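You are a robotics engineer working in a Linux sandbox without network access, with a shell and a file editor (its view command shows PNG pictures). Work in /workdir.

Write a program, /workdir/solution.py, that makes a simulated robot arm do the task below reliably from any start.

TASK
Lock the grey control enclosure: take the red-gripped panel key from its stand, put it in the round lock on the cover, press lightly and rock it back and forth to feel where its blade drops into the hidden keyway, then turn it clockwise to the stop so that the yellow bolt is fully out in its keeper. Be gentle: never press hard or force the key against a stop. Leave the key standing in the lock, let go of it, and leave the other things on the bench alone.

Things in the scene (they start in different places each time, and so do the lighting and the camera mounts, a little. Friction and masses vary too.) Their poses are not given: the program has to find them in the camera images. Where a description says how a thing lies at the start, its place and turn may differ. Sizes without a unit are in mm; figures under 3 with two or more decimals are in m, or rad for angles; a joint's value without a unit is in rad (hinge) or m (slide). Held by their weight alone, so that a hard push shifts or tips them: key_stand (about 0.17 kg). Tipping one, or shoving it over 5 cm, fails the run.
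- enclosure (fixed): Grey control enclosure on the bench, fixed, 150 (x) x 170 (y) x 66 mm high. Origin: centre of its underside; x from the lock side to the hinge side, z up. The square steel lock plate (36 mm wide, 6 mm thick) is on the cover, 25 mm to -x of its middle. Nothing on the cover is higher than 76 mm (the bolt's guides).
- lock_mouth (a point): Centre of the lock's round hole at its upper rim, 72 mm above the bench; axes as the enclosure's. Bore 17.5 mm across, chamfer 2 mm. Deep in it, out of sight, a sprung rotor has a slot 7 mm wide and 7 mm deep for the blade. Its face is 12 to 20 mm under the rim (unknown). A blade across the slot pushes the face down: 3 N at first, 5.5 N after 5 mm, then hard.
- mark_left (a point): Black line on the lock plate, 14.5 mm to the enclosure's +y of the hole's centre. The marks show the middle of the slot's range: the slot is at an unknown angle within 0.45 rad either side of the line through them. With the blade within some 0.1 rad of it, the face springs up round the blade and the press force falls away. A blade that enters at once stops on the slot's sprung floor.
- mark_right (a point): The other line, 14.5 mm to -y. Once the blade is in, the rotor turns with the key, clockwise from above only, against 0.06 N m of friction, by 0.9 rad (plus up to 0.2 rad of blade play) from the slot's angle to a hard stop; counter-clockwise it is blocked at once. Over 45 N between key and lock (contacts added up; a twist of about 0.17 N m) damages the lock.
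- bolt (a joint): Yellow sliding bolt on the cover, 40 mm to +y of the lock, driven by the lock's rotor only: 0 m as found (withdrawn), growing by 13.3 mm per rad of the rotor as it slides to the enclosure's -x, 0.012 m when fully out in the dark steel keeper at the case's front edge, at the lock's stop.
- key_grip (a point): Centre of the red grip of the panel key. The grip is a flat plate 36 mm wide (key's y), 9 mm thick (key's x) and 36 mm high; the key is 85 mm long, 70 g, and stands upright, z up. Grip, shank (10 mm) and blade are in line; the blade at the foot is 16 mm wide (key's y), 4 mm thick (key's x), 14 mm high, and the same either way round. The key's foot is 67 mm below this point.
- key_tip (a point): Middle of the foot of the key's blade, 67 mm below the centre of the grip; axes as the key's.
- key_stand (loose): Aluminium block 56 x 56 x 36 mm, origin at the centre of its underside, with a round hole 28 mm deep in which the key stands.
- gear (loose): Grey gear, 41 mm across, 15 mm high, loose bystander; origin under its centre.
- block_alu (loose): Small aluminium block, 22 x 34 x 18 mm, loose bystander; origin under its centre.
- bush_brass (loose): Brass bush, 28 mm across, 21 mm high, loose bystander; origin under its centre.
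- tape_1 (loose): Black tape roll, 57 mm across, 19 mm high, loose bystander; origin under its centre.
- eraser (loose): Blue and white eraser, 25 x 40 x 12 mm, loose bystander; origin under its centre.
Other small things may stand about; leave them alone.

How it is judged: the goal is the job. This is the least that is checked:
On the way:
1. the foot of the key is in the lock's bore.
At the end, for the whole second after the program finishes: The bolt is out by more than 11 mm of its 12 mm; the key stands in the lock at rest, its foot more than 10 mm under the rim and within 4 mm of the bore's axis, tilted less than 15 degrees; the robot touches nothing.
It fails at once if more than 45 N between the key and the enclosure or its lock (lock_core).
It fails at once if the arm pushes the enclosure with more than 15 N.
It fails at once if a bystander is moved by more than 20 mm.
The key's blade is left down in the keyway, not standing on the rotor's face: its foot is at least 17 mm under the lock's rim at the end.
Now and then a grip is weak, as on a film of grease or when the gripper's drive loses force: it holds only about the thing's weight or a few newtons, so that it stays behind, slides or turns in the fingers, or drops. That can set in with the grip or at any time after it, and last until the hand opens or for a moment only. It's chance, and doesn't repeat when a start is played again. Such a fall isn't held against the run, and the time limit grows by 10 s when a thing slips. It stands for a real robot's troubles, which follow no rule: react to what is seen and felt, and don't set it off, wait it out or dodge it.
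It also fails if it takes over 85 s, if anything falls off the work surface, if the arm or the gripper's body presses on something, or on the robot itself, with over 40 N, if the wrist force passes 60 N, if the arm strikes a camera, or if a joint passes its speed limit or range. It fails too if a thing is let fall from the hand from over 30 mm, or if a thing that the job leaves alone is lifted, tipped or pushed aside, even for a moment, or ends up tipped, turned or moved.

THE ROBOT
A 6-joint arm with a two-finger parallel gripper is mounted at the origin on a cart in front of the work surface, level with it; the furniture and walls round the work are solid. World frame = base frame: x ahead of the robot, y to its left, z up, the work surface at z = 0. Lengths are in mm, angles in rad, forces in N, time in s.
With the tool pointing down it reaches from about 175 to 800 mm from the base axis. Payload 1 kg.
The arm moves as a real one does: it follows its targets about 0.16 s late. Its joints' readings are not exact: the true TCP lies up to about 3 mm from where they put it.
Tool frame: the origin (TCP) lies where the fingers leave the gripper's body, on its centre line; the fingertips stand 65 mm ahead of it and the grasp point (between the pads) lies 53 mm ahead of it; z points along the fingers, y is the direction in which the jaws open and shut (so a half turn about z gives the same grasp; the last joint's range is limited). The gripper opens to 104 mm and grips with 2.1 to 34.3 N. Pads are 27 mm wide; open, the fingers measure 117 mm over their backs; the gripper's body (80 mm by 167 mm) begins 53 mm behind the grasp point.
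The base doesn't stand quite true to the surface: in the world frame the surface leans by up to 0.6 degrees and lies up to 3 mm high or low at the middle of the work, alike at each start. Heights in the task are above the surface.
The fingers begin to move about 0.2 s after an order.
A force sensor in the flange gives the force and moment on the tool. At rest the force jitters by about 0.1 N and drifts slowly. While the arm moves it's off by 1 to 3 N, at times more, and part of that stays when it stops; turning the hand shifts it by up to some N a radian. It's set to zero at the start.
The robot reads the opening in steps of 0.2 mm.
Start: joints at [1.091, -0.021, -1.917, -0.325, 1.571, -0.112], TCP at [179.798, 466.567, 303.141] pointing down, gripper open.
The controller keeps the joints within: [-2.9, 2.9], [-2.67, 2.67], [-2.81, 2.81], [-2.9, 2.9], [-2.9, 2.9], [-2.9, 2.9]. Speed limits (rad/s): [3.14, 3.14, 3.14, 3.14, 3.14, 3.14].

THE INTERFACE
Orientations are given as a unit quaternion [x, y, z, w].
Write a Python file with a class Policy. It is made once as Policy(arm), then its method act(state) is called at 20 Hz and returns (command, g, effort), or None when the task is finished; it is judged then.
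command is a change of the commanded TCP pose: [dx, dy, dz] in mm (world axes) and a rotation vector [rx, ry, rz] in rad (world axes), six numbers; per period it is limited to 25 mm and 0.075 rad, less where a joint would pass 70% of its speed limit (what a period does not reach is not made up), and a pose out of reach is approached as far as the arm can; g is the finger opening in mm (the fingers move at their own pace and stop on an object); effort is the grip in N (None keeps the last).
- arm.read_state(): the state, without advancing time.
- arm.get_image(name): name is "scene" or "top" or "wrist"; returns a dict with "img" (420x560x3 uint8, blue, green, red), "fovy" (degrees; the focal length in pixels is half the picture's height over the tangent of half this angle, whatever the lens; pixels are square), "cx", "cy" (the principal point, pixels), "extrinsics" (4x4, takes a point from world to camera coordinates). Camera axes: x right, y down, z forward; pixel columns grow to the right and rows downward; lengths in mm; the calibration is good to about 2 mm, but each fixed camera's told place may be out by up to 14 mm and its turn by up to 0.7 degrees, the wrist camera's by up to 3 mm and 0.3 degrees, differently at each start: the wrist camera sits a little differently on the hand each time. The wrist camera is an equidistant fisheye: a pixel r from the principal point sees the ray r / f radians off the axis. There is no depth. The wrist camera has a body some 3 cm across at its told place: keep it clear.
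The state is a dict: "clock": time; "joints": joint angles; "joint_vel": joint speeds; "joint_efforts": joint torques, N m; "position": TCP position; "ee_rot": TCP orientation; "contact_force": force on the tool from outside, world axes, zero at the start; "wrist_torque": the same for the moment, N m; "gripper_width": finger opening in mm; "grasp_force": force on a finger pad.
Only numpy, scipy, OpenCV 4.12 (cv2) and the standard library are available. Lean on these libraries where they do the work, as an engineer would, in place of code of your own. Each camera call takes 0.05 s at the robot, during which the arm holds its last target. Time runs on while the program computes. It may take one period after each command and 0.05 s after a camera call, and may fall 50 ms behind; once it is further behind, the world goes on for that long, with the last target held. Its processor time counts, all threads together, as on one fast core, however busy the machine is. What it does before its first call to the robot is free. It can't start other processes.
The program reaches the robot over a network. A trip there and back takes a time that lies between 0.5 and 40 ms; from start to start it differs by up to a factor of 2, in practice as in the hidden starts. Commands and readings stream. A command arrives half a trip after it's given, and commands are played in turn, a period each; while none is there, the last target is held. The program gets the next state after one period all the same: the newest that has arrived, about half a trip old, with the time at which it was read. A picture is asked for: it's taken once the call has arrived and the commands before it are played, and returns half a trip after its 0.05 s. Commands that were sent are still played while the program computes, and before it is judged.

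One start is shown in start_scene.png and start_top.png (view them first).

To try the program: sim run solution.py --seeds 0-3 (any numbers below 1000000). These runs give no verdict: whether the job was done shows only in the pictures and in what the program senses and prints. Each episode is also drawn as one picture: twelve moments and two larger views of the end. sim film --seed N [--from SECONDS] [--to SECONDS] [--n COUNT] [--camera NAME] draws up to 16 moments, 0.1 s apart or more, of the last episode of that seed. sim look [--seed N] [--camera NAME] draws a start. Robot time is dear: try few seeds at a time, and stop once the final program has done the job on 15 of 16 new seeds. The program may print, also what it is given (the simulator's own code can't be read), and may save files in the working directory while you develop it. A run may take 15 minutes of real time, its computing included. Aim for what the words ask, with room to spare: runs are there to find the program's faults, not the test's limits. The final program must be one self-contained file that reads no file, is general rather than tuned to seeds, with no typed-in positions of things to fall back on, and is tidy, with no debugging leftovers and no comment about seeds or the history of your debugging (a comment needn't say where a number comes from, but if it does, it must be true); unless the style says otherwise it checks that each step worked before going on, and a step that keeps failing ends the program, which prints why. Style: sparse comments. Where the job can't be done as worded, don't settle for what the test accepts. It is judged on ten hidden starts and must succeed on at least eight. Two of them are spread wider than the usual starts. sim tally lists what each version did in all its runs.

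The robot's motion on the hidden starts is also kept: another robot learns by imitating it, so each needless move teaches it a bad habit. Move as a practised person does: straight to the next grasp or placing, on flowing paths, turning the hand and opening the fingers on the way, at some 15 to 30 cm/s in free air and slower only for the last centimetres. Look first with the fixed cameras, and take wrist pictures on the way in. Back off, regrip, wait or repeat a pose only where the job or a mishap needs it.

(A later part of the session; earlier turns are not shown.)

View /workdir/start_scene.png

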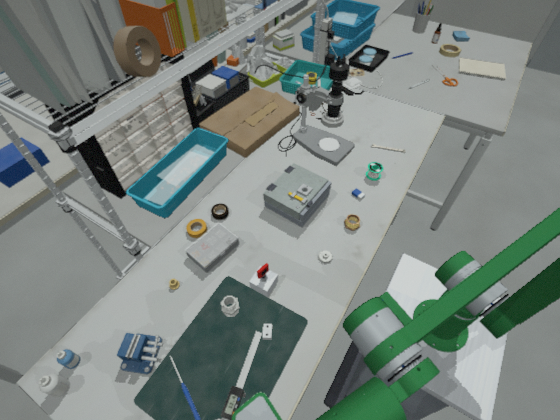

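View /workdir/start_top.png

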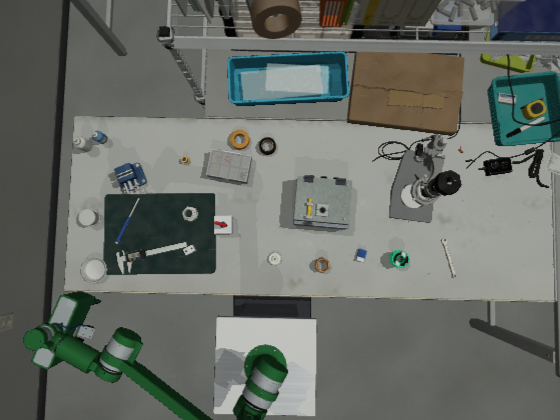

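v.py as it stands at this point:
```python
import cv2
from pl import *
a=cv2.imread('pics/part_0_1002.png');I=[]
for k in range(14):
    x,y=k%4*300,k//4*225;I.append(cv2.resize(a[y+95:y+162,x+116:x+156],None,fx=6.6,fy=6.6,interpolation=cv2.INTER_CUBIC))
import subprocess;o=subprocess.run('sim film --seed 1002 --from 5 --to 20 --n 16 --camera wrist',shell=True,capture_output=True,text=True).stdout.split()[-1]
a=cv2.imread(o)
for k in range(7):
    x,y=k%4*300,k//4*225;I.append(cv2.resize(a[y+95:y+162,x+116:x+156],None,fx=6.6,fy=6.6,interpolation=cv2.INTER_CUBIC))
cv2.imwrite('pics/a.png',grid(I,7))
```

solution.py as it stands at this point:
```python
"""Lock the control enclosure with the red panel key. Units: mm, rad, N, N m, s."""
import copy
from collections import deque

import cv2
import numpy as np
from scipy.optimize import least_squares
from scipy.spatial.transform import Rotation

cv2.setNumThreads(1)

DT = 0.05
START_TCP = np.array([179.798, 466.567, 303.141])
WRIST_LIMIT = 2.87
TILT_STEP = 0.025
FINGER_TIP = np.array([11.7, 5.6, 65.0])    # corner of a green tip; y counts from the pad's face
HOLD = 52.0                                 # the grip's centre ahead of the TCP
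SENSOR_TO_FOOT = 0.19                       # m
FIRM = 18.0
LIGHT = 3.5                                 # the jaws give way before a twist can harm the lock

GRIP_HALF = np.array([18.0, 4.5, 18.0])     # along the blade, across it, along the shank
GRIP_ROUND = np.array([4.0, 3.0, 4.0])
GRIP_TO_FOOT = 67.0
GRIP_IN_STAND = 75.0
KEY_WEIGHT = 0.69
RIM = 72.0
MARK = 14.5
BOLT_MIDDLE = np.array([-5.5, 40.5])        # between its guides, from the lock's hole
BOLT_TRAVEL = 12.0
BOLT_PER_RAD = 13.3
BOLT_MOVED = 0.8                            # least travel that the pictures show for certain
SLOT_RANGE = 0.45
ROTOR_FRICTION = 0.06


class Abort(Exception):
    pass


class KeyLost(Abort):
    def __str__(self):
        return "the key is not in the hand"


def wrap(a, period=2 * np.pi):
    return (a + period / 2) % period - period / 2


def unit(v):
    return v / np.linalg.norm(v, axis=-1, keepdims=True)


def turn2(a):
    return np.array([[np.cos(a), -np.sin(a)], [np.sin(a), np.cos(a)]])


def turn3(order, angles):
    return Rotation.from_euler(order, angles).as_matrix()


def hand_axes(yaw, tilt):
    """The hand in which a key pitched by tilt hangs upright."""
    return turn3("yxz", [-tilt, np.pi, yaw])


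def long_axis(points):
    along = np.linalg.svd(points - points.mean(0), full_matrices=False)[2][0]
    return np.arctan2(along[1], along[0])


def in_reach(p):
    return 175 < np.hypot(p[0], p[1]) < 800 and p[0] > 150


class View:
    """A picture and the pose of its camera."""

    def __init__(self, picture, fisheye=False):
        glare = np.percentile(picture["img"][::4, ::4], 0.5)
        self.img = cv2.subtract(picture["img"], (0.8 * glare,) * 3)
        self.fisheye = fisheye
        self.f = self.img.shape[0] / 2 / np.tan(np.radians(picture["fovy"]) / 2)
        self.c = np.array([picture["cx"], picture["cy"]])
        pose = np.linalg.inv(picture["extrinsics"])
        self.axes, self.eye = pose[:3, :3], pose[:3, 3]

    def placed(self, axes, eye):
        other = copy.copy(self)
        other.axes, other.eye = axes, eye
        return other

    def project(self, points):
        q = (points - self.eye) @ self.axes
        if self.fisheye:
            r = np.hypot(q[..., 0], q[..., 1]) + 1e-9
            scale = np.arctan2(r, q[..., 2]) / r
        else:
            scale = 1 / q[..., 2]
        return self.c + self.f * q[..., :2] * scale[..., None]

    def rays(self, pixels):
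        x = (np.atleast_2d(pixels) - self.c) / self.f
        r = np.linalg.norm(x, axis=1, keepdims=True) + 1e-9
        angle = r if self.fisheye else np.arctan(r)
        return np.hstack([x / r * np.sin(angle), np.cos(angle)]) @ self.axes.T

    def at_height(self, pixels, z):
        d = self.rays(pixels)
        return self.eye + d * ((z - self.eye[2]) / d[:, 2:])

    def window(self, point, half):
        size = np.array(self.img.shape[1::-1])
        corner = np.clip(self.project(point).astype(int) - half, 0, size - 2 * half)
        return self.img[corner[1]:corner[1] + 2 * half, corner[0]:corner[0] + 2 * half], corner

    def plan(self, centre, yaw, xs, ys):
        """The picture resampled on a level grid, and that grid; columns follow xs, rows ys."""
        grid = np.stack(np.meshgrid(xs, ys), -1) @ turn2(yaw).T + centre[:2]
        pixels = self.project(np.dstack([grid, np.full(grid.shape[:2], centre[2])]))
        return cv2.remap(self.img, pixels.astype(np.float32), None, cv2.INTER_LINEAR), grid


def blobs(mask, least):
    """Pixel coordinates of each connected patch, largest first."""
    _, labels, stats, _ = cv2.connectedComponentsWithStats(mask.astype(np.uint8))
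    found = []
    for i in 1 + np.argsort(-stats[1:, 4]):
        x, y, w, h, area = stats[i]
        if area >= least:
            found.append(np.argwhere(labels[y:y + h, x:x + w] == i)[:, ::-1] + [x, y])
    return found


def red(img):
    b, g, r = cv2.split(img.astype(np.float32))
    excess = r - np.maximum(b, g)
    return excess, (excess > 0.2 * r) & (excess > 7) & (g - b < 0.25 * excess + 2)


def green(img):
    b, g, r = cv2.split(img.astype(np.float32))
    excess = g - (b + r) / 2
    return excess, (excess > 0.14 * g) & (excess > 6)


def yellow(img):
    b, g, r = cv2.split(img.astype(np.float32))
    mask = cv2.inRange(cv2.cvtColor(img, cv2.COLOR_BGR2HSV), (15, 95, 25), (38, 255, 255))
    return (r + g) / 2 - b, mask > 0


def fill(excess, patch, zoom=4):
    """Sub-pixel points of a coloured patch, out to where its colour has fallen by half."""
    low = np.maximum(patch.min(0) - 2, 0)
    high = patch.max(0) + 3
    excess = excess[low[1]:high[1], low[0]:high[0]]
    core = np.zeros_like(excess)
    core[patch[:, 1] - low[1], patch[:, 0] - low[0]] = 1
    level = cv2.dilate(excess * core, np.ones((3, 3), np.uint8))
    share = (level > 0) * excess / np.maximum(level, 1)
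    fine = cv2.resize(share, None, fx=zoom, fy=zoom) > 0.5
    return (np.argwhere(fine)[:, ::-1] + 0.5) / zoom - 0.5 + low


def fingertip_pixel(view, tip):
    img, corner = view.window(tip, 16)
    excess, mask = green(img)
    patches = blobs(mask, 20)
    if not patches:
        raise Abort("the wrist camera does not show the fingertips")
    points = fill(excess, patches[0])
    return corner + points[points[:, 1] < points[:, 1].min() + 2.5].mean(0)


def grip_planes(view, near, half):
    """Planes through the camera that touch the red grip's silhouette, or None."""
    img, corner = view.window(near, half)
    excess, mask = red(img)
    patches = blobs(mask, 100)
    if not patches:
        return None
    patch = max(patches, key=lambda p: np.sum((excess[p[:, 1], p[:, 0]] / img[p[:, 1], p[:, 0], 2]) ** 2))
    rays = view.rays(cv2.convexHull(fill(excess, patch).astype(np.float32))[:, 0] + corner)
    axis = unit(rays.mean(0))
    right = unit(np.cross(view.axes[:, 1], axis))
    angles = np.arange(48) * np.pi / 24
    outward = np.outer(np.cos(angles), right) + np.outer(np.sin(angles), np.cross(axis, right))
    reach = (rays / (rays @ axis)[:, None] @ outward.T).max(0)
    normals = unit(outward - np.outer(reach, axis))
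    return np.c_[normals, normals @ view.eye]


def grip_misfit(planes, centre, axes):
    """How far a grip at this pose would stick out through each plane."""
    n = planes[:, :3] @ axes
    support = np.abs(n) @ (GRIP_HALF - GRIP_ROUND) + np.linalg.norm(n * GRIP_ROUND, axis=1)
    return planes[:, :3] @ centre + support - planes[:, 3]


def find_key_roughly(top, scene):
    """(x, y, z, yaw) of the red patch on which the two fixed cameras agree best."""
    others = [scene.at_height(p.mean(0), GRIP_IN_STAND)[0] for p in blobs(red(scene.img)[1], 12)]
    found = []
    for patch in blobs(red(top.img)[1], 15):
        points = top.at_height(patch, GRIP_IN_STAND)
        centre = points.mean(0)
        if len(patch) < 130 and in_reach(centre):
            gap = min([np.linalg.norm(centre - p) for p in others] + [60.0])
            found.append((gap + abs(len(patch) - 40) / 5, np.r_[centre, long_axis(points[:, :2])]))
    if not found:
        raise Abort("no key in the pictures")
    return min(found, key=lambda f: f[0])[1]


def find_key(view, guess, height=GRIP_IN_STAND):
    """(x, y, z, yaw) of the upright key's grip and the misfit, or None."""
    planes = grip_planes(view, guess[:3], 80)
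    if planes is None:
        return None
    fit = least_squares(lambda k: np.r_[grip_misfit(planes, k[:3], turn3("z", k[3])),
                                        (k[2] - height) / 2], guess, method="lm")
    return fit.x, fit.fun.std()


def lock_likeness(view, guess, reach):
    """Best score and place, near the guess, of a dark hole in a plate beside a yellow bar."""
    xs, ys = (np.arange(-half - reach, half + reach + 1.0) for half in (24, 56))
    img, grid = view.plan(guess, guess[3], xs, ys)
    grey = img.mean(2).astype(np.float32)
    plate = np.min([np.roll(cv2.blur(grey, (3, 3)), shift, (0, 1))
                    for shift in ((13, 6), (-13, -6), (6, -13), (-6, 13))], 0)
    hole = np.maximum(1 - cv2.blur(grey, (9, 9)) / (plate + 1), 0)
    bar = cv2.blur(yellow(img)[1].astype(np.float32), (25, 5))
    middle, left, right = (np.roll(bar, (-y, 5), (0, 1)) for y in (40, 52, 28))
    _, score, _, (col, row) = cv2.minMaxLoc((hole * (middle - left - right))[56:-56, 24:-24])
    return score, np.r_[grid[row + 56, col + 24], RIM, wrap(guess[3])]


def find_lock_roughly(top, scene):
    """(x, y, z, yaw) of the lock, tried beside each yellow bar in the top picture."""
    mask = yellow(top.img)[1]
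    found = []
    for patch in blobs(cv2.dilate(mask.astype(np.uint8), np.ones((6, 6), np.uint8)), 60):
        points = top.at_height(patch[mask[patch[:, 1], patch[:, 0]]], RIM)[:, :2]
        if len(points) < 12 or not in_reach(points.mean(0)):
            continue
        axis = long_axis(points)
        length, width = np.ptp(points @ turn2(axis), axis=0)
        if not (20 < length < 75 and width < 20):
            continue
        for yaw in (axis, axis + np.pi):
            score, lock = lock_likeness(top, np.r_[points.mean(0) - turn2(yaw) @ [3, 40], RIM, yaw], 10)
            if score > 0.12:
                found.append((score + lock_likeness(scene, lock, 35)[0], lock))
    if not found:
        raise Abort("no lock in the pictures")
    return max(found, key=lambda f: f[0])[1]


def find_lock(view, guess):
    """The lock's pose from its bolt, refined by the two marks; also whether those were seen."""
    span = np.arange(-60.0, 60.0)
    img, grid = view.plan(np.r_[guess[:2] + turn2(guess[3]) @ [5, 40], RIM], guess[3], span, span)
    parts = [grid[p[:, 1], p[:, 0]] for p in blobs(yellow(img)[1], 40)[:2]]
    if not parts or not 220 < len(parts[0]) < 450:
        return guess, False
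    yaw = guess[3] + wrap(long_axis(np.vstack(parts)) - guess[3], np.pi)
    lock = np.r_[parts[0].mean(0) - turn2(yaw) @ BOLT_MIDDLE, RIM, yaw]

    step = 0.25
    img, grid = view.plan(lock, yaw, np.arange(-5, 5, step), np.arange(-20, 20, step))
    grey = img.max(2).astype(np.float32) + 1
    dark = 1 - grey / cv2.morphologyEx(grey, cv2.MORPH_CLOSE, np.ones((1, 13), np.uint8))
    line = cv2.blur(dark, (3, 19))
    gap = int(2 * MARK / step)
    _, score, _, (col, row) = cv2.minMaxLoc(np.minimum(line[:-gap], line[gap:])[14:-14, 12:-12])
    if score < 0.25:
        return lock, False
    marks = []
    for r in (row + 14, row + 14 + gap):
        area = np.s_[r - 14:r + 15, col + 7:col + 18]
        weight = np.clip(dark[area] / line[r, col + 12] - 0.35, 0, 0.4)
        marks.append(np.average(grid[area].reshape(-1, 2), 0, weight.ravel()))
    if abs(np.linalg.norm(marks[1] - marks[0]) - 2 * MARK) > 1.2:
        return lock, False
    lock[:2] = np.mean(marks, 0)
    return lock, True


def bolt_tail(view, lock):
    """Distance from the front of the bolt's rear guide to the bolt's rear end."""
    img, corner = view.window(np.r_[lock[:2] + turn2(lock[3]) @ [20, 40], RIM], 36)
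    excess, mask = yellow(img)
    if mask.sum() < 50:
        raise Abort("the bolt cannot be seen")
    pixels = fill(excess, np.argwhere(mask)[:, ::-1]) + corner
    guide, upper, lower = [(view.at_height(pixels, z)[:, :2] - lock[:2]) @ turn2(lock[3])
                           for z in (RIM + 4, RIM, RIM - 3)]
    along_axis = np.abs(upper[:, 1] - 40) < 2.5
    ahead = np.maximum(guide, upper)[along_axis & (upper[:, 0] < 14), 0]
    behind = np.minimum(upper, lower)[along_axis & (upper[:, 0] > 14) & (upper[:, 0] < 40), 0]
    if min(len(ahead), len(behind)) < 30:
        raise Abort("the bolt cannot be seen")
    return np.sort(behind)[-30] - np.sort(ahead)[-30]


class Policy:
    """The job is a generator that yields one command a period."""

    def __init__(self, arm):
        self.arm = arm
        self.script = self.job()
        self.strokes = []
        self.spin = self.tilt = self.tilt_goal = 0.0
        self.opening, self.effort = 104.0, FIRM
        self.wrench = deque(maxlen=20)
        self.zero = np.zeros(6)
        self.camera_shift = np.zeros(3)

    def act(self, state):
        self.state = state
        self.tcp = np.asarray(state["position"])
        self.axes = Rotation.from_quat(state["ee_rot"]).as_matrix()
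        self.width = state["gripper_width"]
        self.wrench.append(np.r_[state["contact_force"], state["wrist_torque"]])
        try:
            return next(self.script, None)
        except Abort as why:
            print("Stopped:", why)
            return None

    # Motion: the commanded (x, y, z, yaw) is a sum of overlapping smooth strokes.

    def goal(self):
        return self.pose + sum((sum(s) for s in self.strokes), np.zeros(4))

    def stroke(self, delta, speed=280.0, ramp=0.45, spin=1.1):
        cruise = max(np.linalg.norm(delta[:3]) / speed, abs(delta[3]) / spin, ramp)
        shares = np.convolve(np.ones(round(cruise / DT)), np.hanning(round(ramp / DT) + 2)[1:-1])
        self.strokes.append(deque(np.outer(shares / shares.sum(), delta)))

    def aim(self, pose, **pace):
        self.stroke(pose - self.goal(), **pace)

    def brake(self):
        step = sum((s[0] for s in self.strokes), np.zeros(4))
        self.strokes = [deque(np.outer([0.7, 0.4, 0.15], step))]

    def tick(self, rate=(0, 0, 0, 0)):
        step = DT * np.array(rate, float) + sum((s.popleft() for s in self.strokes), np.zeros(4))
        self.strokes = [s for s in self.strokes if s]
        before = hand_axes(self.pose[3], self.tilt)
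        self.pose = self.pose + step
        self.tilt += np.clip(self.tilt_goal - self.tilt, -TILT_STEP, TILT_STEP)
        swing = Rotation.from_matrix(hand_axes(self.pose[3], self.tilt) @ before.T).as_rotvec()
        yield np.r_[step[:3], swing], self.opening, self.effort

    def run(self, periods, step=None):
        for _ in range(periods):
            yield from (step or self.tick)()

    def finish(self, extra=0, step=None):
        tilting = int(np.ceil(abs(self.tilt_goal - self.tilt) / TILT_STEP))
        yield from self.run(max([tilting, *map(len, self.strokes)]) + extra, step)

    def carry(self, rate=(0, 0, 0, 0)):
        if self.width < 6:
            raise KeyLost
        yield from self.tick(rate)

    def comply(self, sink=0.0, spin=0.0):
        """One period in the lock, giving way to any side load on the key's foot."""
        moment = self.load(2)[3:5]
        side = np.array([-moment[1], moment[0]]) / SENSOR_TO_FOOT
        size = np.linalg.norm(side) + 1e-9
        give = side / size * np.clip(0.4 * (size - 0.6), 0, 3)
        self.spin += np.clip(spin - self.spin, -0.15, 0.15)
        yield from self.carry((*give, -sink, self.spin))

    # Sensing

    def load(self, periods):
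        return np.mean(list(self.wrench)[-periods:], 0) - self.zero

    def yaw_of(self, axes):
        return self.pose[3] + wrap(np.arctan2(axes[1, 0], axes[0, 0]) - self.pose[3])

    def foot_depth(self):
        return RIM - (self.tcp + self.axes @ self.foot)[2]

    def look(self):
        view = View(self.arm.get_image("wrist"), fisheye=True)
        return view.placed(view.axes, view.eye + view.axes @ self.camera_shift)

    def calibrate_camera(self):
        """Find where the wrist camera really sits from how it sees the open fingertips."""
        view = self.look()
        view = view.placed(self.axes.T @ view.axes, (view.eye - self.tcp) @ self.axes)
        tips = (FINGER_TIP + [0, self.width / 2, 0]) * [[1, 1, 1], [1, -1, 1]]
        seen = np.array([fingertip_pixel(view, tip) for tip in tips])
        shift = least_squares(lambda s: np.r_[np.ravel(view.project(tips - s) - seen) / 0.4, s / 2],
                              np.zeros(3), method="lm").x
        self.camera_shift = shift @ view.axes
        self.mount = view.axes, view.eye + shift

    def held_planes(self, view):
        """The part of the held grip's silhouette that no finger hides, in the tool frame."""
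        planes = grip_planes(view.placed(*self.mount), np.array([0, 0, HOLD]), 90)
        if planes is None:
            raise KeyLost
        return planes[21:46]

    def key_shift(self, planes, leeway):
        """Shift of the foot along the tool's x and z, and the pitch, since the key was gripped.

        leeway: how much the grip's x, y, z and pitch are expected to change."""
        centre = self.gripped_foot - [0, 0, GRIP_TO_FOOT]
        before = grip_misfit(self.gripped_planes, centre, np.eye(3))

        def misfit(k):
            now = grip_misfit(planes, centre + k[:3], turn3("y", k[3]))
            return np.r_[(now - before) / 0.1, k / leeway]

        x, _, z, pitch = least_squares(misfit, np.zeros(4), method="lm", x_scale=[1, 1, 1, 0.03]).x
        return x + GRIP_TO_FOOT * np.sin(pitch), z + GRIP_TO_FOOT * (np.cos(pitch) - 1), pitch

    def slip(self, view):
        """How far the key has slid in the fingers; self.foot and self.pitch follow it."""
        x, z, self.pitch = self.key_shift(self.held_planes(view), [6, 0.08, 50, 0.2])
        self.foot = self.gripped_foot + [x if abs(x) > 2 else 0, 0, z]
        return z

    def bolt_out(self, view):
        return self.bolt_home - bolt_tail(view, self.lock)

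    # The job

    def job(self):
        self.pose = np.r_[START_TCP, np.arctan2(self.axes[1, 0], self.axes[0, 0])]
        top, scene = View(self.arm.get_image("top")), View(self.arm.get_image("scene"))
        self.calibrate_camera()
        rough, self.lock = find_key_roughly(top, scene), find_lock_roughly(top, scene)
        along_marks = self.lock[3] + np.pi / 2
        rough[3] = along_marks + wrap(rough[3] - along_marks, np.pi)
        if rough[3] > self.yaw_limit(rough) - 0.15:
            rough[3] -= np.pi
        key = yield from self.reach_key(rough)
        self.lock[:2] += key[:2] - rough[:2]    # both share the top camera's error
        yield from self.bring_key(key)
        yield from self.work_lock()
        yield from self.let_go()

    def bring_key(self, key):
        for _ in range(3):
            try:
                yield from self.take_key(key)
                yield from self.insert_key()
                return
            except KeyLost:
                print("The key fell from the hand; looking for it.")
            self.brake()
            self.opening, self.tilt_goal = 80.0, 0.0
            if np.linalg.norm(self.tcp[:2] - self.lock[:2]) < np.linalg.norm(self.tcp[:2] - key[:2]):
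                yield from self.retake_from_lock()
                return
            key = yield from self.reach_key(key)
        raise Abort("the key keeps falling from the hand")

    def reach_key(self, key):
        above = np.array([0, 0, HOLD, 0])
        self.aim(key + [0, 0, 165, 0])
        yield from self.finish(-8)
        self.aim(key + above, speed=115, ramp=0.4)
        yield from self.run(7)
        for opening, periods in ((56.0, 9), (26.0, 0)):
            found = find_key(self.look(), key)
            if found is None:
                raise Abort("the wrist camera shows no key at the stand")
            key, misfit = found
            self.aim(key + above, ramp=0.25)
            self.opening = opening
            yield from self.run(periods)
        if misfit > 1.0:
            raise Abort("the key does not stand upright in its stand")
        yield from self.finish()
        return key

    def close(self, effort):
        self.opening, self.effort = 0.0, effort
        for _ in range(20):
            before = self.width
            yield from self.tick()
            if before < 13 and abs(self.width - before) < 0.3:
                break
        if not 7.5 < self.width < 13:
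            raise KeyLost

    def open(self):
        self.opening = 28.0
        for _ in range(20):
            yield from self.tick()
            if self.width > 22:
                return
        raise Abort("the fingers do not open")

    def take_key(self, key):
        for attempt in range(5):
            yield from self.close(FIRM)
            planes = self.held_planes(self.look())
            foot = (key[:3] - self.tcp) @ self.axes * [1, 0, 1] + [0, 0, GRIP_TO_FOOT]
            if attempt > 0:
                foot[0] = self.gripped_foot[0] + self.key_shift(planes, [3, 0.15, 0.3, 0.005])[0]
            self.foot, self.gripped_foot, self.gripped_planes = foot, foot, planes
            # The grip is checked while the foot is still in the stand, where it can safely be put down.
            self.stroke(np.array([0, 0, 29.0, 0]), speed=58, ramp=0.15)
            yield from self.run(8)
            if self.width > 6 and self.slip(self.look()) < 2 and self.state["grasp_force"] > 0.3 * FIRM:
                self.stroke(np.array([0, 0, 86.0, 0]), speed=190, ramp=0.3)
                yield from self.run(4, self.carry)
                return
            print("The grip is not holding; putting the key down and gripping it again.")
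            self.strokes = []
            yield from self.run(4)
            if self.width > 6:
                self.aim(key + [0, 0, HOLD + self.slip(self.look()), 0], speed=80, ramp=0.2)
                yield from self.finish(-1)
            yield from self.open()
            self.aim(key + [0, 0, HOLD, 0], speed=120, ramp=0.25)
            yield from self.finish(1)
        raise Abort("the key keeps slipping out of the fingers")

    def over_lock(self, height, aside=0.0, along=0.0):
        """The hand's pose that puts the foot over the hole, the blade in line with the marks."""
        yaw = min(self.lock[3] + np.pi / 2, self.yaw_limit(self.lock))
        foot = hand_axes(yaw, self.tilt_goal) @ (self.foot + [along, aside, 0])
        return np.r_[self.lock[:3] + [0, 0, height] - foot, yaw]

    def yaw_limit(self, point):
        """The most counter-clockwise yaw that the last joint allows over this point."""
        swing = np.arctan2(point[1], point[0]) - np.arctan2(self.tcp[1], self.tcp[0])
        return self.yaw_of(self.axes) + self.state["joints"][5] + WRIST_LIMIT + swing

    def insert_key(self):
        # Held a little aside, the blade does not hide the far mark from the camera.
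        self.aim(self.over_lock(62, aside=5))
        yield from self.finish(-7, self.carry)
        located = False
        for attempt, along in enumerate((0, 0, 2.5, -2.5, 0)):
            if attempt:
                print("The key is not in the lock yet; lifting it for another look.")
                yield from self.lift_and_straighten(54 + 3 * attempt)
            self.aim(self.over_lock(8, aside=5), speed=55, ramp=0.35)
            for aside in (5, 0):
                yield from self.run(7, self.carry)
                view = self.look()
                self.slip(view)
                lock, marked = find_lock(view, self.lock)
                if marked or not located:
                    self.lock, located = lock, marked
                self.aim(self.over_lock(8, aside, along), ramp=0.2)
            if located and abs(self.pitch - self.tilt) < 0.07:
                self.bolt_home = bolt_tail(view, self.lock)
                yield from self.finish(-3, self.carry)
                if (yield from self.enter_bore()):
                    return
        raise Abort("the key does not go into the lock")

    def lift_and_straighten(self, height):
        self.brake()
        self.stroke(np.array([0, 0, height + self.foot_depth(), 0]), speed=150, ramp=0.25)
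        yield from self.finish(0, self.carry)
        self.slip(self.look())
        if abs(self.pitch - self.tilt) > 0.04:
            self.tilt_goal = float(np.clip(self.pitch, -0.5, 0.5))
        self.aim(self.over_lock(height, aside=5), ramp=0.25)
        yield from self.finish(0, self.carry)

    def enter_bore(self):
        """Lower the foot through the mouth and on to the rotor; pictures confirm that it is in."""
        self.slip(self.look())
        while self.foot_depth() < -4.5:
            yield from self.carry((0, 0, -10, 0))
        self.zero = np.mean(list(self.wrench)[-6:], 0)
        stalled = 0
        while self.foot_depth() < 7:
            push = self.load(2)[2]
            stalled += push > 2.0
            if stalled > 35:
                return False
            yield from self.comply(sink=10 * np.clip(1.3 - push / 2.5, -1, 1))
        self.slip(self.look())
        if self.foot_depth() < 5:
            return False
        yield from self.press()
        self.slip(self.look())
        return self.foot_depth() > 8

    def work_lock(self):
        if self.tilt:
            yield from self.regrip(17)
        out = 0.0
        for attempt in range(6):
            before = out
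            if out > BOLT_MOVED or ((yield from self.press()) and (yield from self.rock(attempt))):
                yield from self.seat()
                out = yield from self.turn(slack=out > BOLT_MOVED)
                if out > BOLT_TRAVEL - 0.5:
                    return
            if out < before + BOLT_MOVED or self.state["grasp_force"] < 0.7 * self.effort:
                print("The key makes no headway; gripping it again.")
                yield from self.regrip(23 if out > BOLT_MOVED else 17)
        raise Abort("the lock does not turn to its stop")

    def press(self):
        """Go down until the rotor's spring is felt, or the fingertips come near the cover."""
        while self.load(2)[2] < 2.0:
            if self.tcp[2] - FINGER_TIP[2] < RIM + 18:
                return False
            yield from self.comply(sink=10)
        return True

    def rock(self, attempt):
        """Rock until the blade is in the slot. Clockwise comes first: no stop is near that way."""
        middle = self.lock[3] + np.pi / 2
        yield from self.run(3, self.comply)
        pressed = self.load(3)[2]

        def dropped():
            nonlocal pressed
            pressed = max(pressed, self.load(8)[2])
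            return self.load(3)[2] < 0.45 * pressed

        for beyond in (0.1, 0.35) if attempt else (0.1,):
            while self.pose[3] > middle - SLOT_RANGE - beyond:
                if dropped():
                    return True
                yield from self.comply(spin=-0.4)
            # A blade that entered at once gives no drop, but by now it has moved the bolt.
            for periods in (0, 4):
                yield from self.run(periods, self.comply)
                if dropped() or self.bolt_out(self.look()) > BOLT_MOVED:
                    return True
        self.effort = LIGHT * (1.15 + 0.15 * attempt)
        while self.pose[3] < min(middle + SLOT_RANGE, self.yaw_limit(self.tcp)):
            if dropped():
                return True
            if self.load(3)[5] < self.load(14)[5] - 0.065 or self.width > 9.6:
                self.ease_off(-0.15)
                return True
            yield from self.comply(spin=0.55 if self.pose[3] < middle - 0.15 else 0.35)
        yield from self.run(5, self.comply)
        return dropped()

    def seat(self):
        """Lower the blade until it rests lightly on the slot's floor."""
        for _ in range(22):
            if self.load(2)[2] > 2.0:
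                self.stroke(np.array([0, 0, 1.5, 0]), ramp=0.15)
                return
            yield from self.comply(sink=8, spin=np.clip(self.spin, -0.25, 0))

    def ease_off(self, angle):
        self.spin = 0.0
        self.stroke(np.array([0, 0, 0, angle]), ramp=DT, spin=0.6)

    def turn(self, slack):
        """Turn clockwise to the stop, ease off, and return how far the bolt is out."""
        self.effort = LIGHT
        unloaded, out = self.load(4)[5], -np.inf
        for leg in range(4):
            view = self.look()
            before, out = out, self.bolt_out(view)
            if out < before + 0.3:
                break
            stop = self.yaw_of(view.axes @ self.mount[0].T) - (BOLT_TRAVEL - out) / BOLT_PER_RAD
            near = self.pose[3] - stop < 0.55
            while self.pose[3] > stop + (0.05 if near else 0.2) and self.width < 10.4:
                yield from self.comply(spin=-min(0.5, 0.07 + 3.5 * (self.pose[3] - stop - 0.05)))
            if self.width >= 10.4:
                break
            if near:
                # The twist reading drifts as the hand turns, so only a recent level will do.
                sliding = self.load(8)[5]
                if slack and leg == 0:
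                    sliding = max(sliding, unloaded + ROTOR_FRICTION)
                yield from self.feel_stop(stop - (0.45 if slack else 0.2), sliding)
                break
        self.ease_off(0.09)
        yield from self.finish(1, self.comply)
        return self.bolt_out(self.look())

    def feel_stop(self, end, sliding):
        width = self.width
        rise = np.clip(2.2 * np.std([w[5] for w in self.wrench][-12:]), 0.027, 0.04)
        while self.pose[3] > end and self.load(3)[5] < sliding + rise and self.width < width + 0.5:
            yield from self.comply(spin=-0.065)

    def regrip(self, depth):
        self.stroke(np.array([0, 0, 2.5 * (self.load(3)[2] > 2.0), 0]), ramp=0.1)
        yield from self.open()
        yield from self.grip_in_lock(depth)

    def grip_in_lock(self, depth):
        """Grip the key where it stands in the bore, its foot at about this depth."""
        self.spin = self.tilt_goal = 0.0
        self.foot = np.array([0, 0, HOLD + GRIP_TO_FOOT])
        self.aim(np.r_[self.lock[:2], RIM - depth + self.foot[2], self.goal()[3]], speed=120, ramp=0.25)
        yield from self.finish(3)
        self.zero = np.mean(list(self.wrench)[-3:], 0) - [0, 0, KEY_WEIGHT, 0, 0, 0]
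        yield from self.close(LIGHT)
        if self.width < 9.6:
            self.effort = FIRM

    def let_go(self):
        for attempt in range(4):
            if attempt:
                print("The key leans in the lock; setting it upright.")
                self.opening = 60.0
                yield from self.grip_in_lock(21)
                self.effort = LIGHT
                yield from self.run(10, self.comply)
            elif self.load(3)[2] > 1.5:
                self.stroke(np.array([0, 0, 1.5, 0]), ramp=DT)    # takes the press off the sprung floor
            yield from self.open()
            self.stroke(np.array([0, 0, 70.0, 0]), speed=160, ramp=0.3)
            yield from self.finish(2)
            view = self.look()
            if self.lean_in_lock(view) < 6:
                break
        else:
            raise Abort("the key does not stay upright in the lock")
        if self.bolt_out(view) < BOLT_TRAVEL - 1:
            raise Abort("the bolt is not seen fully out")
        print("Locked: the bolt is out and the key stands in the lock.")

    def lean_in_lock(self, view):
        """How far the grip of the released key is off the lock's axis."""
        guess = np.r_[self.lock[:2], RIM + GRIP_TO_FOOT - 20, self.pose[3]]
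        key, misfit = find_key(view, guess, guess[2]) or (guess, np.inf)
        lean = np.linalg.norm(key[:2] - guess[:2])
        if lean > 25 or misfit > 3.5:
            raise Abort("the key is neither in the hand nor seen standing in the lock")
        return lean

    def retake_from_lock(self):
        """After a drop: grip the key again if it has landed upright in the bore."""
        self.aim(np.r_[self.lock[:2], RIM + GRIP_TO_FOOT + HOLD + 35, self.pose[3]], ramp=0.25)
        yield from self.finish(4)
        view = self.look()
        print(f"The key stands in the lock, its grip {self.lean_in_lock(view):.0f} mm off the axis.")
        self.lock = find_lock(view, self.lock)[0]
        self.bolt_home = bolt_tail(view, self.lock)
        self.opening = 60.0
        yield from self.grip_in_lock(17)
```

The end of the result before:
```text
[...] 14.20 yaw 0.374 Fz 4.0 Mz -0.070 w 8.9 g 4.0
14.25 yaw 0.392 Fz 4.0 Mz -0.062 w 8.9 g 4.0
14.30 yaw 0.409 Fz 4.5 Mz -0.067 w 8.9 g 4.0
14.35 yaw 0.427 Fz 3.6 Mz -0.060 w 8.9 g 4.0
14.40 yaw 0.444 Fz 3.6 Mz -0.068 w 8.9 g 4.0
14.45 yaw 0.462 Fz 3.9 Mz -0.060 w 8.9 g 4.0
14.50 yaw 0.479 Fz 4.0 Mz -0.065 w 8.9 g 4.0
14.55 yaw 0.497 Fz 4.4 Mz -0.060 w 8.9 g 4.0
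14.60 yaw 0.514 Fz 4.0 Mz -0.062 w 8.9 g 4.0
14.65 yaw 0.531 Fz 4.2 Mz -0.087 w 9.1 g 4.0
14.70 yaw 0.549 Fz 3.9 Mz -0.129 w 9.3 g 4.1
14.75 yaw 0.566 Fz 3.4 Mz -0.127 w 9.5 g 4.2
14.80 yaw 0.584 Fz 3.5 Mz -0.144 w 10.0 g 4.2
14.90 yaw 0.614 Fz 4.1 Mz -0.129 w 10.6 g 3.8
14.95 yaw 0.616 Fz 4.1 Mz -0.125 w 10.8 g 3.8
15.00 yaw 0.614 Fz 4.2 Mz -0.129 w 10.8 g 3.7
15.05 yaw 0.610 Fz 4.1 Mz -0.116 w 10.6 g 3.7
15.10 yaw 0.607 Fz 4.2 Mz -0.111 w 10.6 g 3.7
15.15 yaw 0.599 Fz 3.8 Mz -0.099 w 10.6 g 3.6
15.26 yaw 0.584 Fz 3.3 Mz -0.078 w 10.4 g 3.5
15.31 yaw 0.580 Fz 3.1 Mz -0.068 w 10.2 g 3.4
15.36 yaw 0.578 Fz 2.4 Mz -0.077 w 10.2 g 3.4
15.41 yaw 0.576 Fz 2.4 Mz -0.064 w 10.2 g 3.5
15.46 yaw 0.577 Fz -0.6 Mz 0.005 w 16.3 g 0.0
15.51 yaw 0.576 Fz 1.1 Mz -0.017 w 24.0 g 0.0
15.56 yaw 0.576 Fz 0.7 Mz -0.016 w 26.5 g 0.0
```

```bash
cd /workdir && python3 - <<'E'
s=open('solution.py').read()
s=s.replace("LIGHT * (1.15 + 0.15 * attempt)","LIGHT * (1.25 if attempt else 1.15)")
s=s.replace('''- 0.065 or self.width > 9.6:
                self.ease_off(-0.15)
''','''- 0.065 or self.width > 9.4:
                self.ease_off(-0.15)    # blocked, so the blade is in
                yield from self.finish(3, self.comply)
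''')
open('solution.py','w').write(s)
E
sed -n '/def rock/,/def seat/p' solution.py; md5sum solution.py; sim run solution.py --seeds 1300-1307 | grep -v drawn
```

```text
    def rock(self, attempt):
        """Rock until the blade is in the slot. Clockwise comes first: no stop is near that way."""
        middle = self.lock[3] + np.pi / 2
        yield from self.run(3, self.comply)
        pressed = self.load(3)[2]

        def dropped():
            nonlocal pressed
            pressed = max(pressed, self.load(8)[2])
            return self.load(3)[2] < 0.45 * pressed

        for beyond in (0.1, 0.35) if attempt else (0.1,):
            while self.pose[3] > middle - SLOT_RANGE - beyond:
                if dropped():
                    return True
                yield from self.comply(spin=-0.4)
            # A blade that entered at once gives no drop, but by now it has moved the bolt.
            for periods in (0, 4):
                yield from self.run(periods, self.comply)
                if dropped() or self.bolt_out(self.look()) > BOLT_MOVED:
                    return True
        self.effort = LIGHT * (1.25 if attempt else 1.15)
        while self.pose[3] < min(middle + SLOT_RANGE, self.yaw_limit(self.tcp)):
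            if dropped():
                return True
            if self.load(3)[5] < self.load(14)[5] - 0.065 or self.width > 9.4:
                self.ease_off(-0.15)    # blocked, so the blade is in
                yield from self.finish(3, self.comply)
                return True
            yield from self.comply(spin=0.55 if self.pose[3] < middle - 0.15 else 0.35)
        yield from self.run(5, self.comply)
        return dropped()

    def seat(self):
223ea82be1106dddbe73b5ae330ef939  solution.py
seed 1300: ran (18.2 s)
  peaks (forces smoothed over 0.04 s; joint_speed as a share of its limit): {'wrist_N': 2.61, 'joint_speed': 0.3}
  printed:
    Locked: the bolt is out and the key stands in the lock.
seed 1301: ran (20.58 s)
  peaks (forces smoothed over 0.04 s; joint_speed as a share of its limit): {'wrist_N': 2.87, 'joint_speed': 0.37}
  printed:
    Locked: the bolt is out and the key stands in the lock.
seed 1302: ran (17.07 s)
  peaks (forces smoothed over 0.04 s; joint_speed as a share of its limit): {'wrist_N': 2.7, 'joint_speed': 0.32}
  printed:
    Locked: the bolt is out and the key stands in the lock.
seed 1303: ran (17.82 s)
  peaks (forces smoothed over 0.04 s; joint_speed as a share of its limit): {'wrist_N': 3.18, 'joint_speed': 0.39}
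  printed:
    Locked: the bolt is out and the key stands in the lock.
seed 1304: ran (21.43 s)
  peaks (forces smoothed over 0.04 s; joint_speed as a share of its limit): {'wrist_N': 2.88, 'joint_speed': 0.26}
  printed:
    Locked: the bolt is out and the key stands in the lock.
seed 1305: ran (20.57 s)
  peaks (forces smoothed over 0.04 s; joint_speed as a share of its limit): {'wrist_N': 3.64, 'joint_speed': 0.36}
  printed:
    Locked: the bolt is out and the key stands in the lock.
seed 1306: ran (16.66 s)
  peaks (forces smoothed over 0.04 s; joint_speed as a share of its limit): {'wrist_N': 4.03, 'joint_speed': 0.36}
  printed:
    Locked: the bolt is out and the key stands in the lock.
seed 1307: ran (17.06 s)
  peaks (forces smoothed over 0.04 s; joint_speed as a share of its limit): {'wrist_N': 2.88, 'joint_speed': 0.32}
  printed:
    Locked: the bolt is out and the key stands in the lock.
8 run
```

```bash
cd /workdir && sim run solution.py --seeds 1308-1315 | grep -v drawn; sim tally | tail -8; python3 - <<'E'
import cv2,glob,numpy as np,os
I=[]
for sd in range(1300,1316):
    f=max(glob.glob(f'pics/film_*_{sd}.png'),key=os.path.getmtime);im=cv2.imread(f)[675:,:600]
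    b=cv2.resize(im[140:320,170:350],None,fx=2,fy=2,interpolation=cv2.INTER_CUBIC);cv2.putText(b,str(sd),(4,20),0,.7,(0,0,255),2);I.append(b)
cv2.imwrite('pics/a.png',np.vstack([np.hstack(I[i:i+4]) for i in range(0,16,4)]))
E
```

View /workdir/pics/a.png

```text
seed 1308: ran (20.79 s)
  peaks (forces smoothed over 0.04 s; joint_speed as a share of its limit): {'wrist_N': 3.12, 'joint_speed': 0.25}
  printed:
    Locked: the bolt is out and the key stands in the lock.
seed 1309: ran (20.93 s)
  peaks (forces smoothed over 0.04 s; joint_speed as a share of its limit): {'wrist_N': 3.53, 'joint_speed': 0.3}
  printed:
    Locked: the bolt is out and the key stands in the lock.
seed 1310: ran (17.3 s)
  peaks (forces smoothed over 0.04 s; joint_speed as a share of its limit): {'wrist_N': 3.31, 'joint_speed': 0.3}
  printed:
    Locked: the bolt is out and the key stands in the lock.
seed 1311: ran (19.01 s)
  peaks (forces smoothed over 0.04 s; joint_speed as a share of its limit): {'wrist_N': 2.96, 'joint_speed': 0.23}
  printed:
    Locked: the bolt is out and the key stands in the lock.
seed 1312: ran (17.3 s)
  peaks (forces smoothed over 0.04 s; joint_speed as a share of its limit): {'wrist_N': 2.96, 'joint_speed': 0.25}
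  printed:
    Locked: the bolt is out and the key stands in the lock.
seed 1313: ran (17.46 s)
  peaks (forces smoothed over 0.04 s; joint_speed as a share of its limit): {'wrist_N': 3.44, 'joint_speed': 0.4}
  printed:
    Locked: the bolt is out and the key stands in the lock.
seed 1314: ran (17.61 s)
  peaks (forces smoothed over 0.04 s; joint_speed as a share of its limit): {'wrist_N': 3.16, 'joint_speed': 0.26}
  printed:
    Locked: the bolt is out and the key stands in the lock.
seed 1315: ran (20.62 s)
  peaks (forces smoothed over 0.04 s; joint_speed as a share of its limit): {'wrist_N': 3.06, 'joint_speed': 0.4}
  printed:
    Locked: the bolt is out and the key stands in the lock.
8 run
version 28, inj_t.py: 1 runs, on seeds 45; peak wrist force 3 N, highest fall 0 mm, largest shift of a thing to be left alone 0 mm
version 29, solution.py: 8 runs, on seeds 1100-1107; peak wrist force 39 N, highest fall 1 mm, largest shift of a thing to be left alone 2 mm
version 30, inj_t.py: 1 runs, on seeds 1102; peak wrist force 3 N, highest fall 2 mm, largest shift of a thing to be left alone 0 mm
version 31, inj_t.py: 1 runs, on seeds 49; peak wrist force 3 N, highest fall 0 mm, largest shift of a thing to be left alone 0 mm
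version 32, solution.py: 8 runs, on seeds 1200-1207; peak wrist force 5 N, highest fall 0 mm, largest shift of a thing to be left alone 1 mm
version 33, dev.py: 2 runs, on seeds 1201,1203; peak wrist force 4 N, highest fall 0 mm, largest shift of a thing to be left alone 0 mm
version 34, inj_t.py: 1 runs, on seeds 48; peak wrist force 4 N, highest fall 0 mm, largest shift of a thing to be left alone 0 mm
version 35, solution.py as it stands: 16 runs, on seeds 1300-1315; peak wrist force 4 N, highest fall 0 mm, largest shift of a thing to be left alone 1 mm
```

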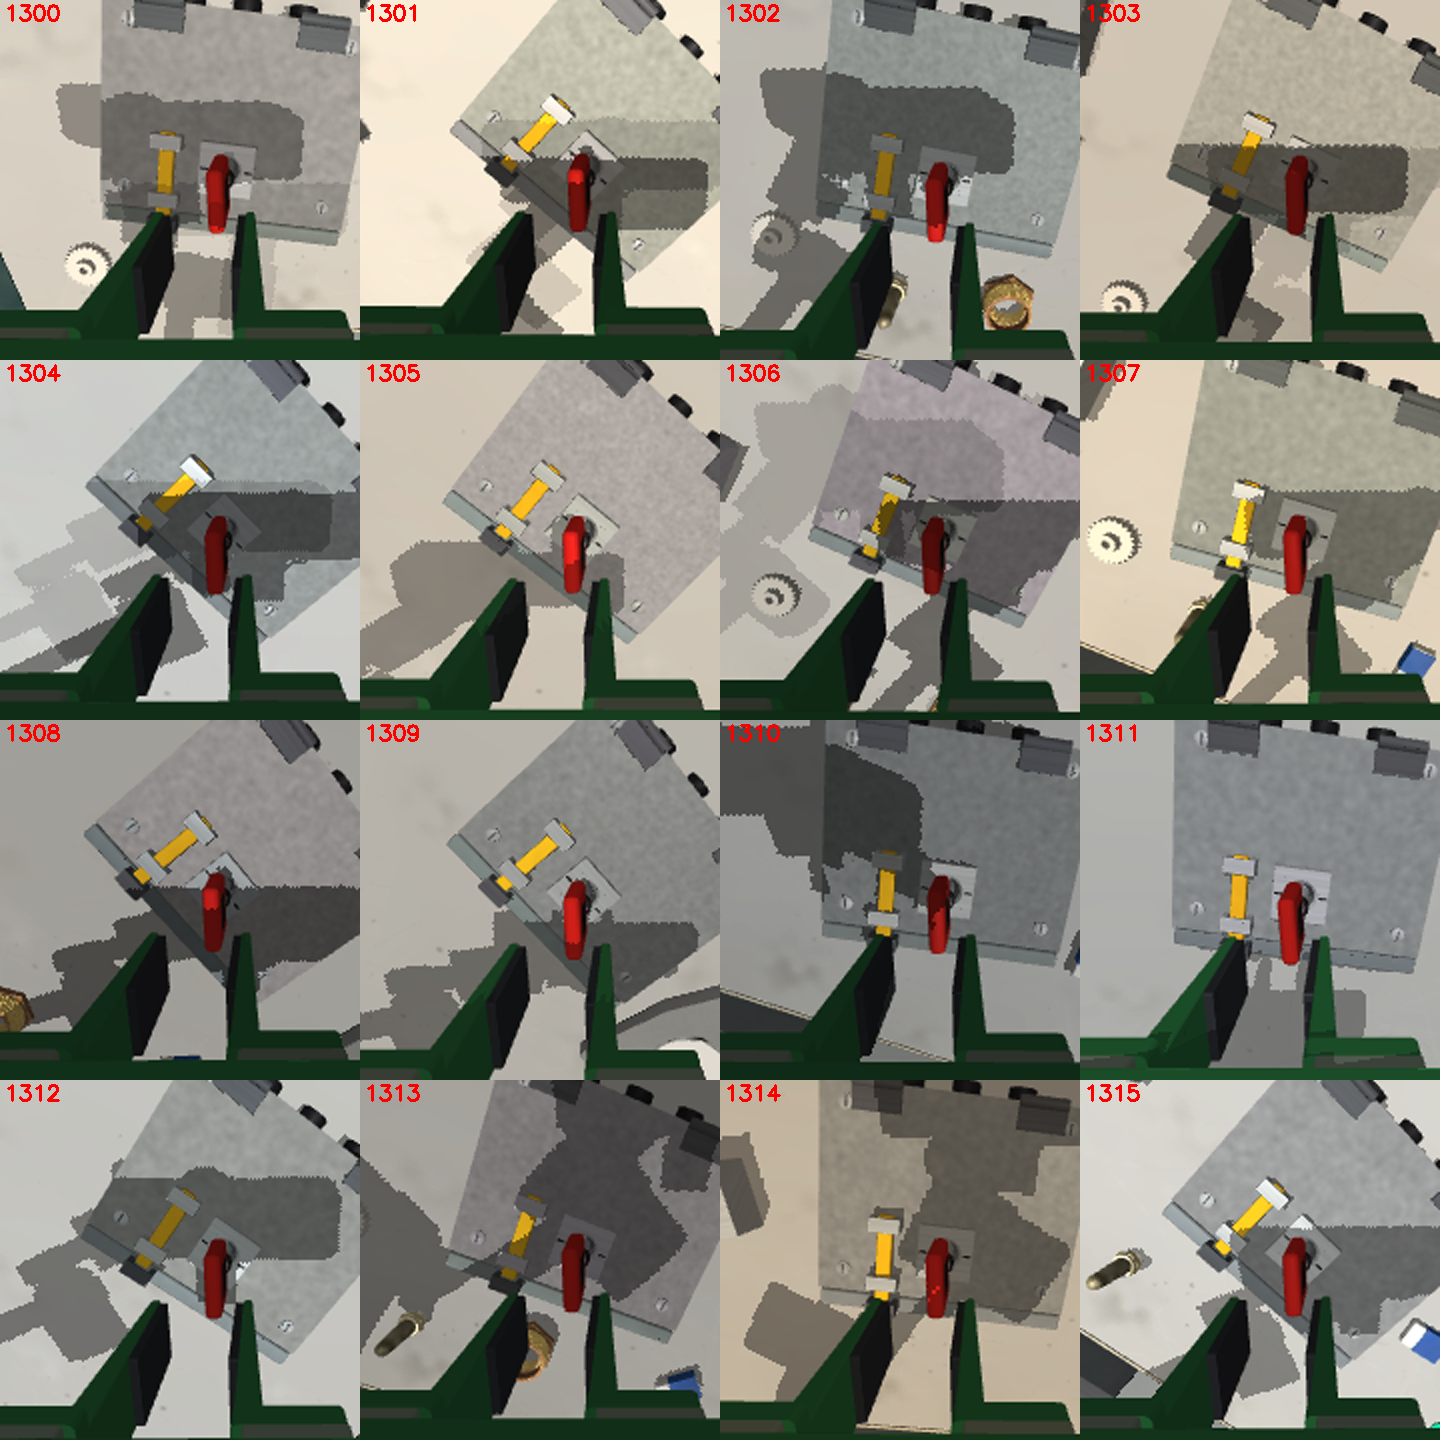

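```bash
cd /workdir && md5sum solution.py; wc -l solution.py; grep -n '#' solution.py; grep -n -i 'seed\|debug\|pickle\| open(' solution.py; awk 'length>112' solution.py
```

```text
223ea82be1106dddbe73b5ae330ef939  solution.py
756 solution.py
16:FINGER_TIP = np.array([11.7, 5.6, 65.0])    # corner of a green tip; y counts from the pad's face
17:HOLD = 52.0                                 # the grip's centre ahead of the TCP
18:SENSOR_TO_FOOT = 0.19                       # m
20:LIGHT = 3.5                                 # the jaws give way before a twist can harm the lock
22:GRIP_HALF = np.array([18.0, 4.5, 18.0])     # along the blade, across it, along the shank
29:BOLT_MIDDLE = np.array([-5.5, 40.5])        # between its guides, from the lock's hole
32:BOLT_MOVED = 0.8                            # least travel that the pictures show for certain
333:    # Motion: the commanded (x, y, z, yaw) is a sum of overlapping smooth strokes.
381:    # Sensing
437:    # The job
449:        self.lock[:2] += key[:2] - rough[:2]    # both share the top camera's error
515:            # The grip is checked while the foot is still in the stand, where it can safely be put down.
545:        # Held a little aside, the blade does not hide the far mark from the camera.
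639:            # A blade that entered at once gives no drop, but by now it has moved the bolt.
649:                self.ease_off(-0.15)    # blocked, so the blade is in
684:                # The twist reading drifts as the hand turns, so only a recent level will do.
725:                self.stroke(np.array([0, 0, 1.5, 0]), ramp=DT)    # takes the press off the sprung floor
499:    def open(self):
```

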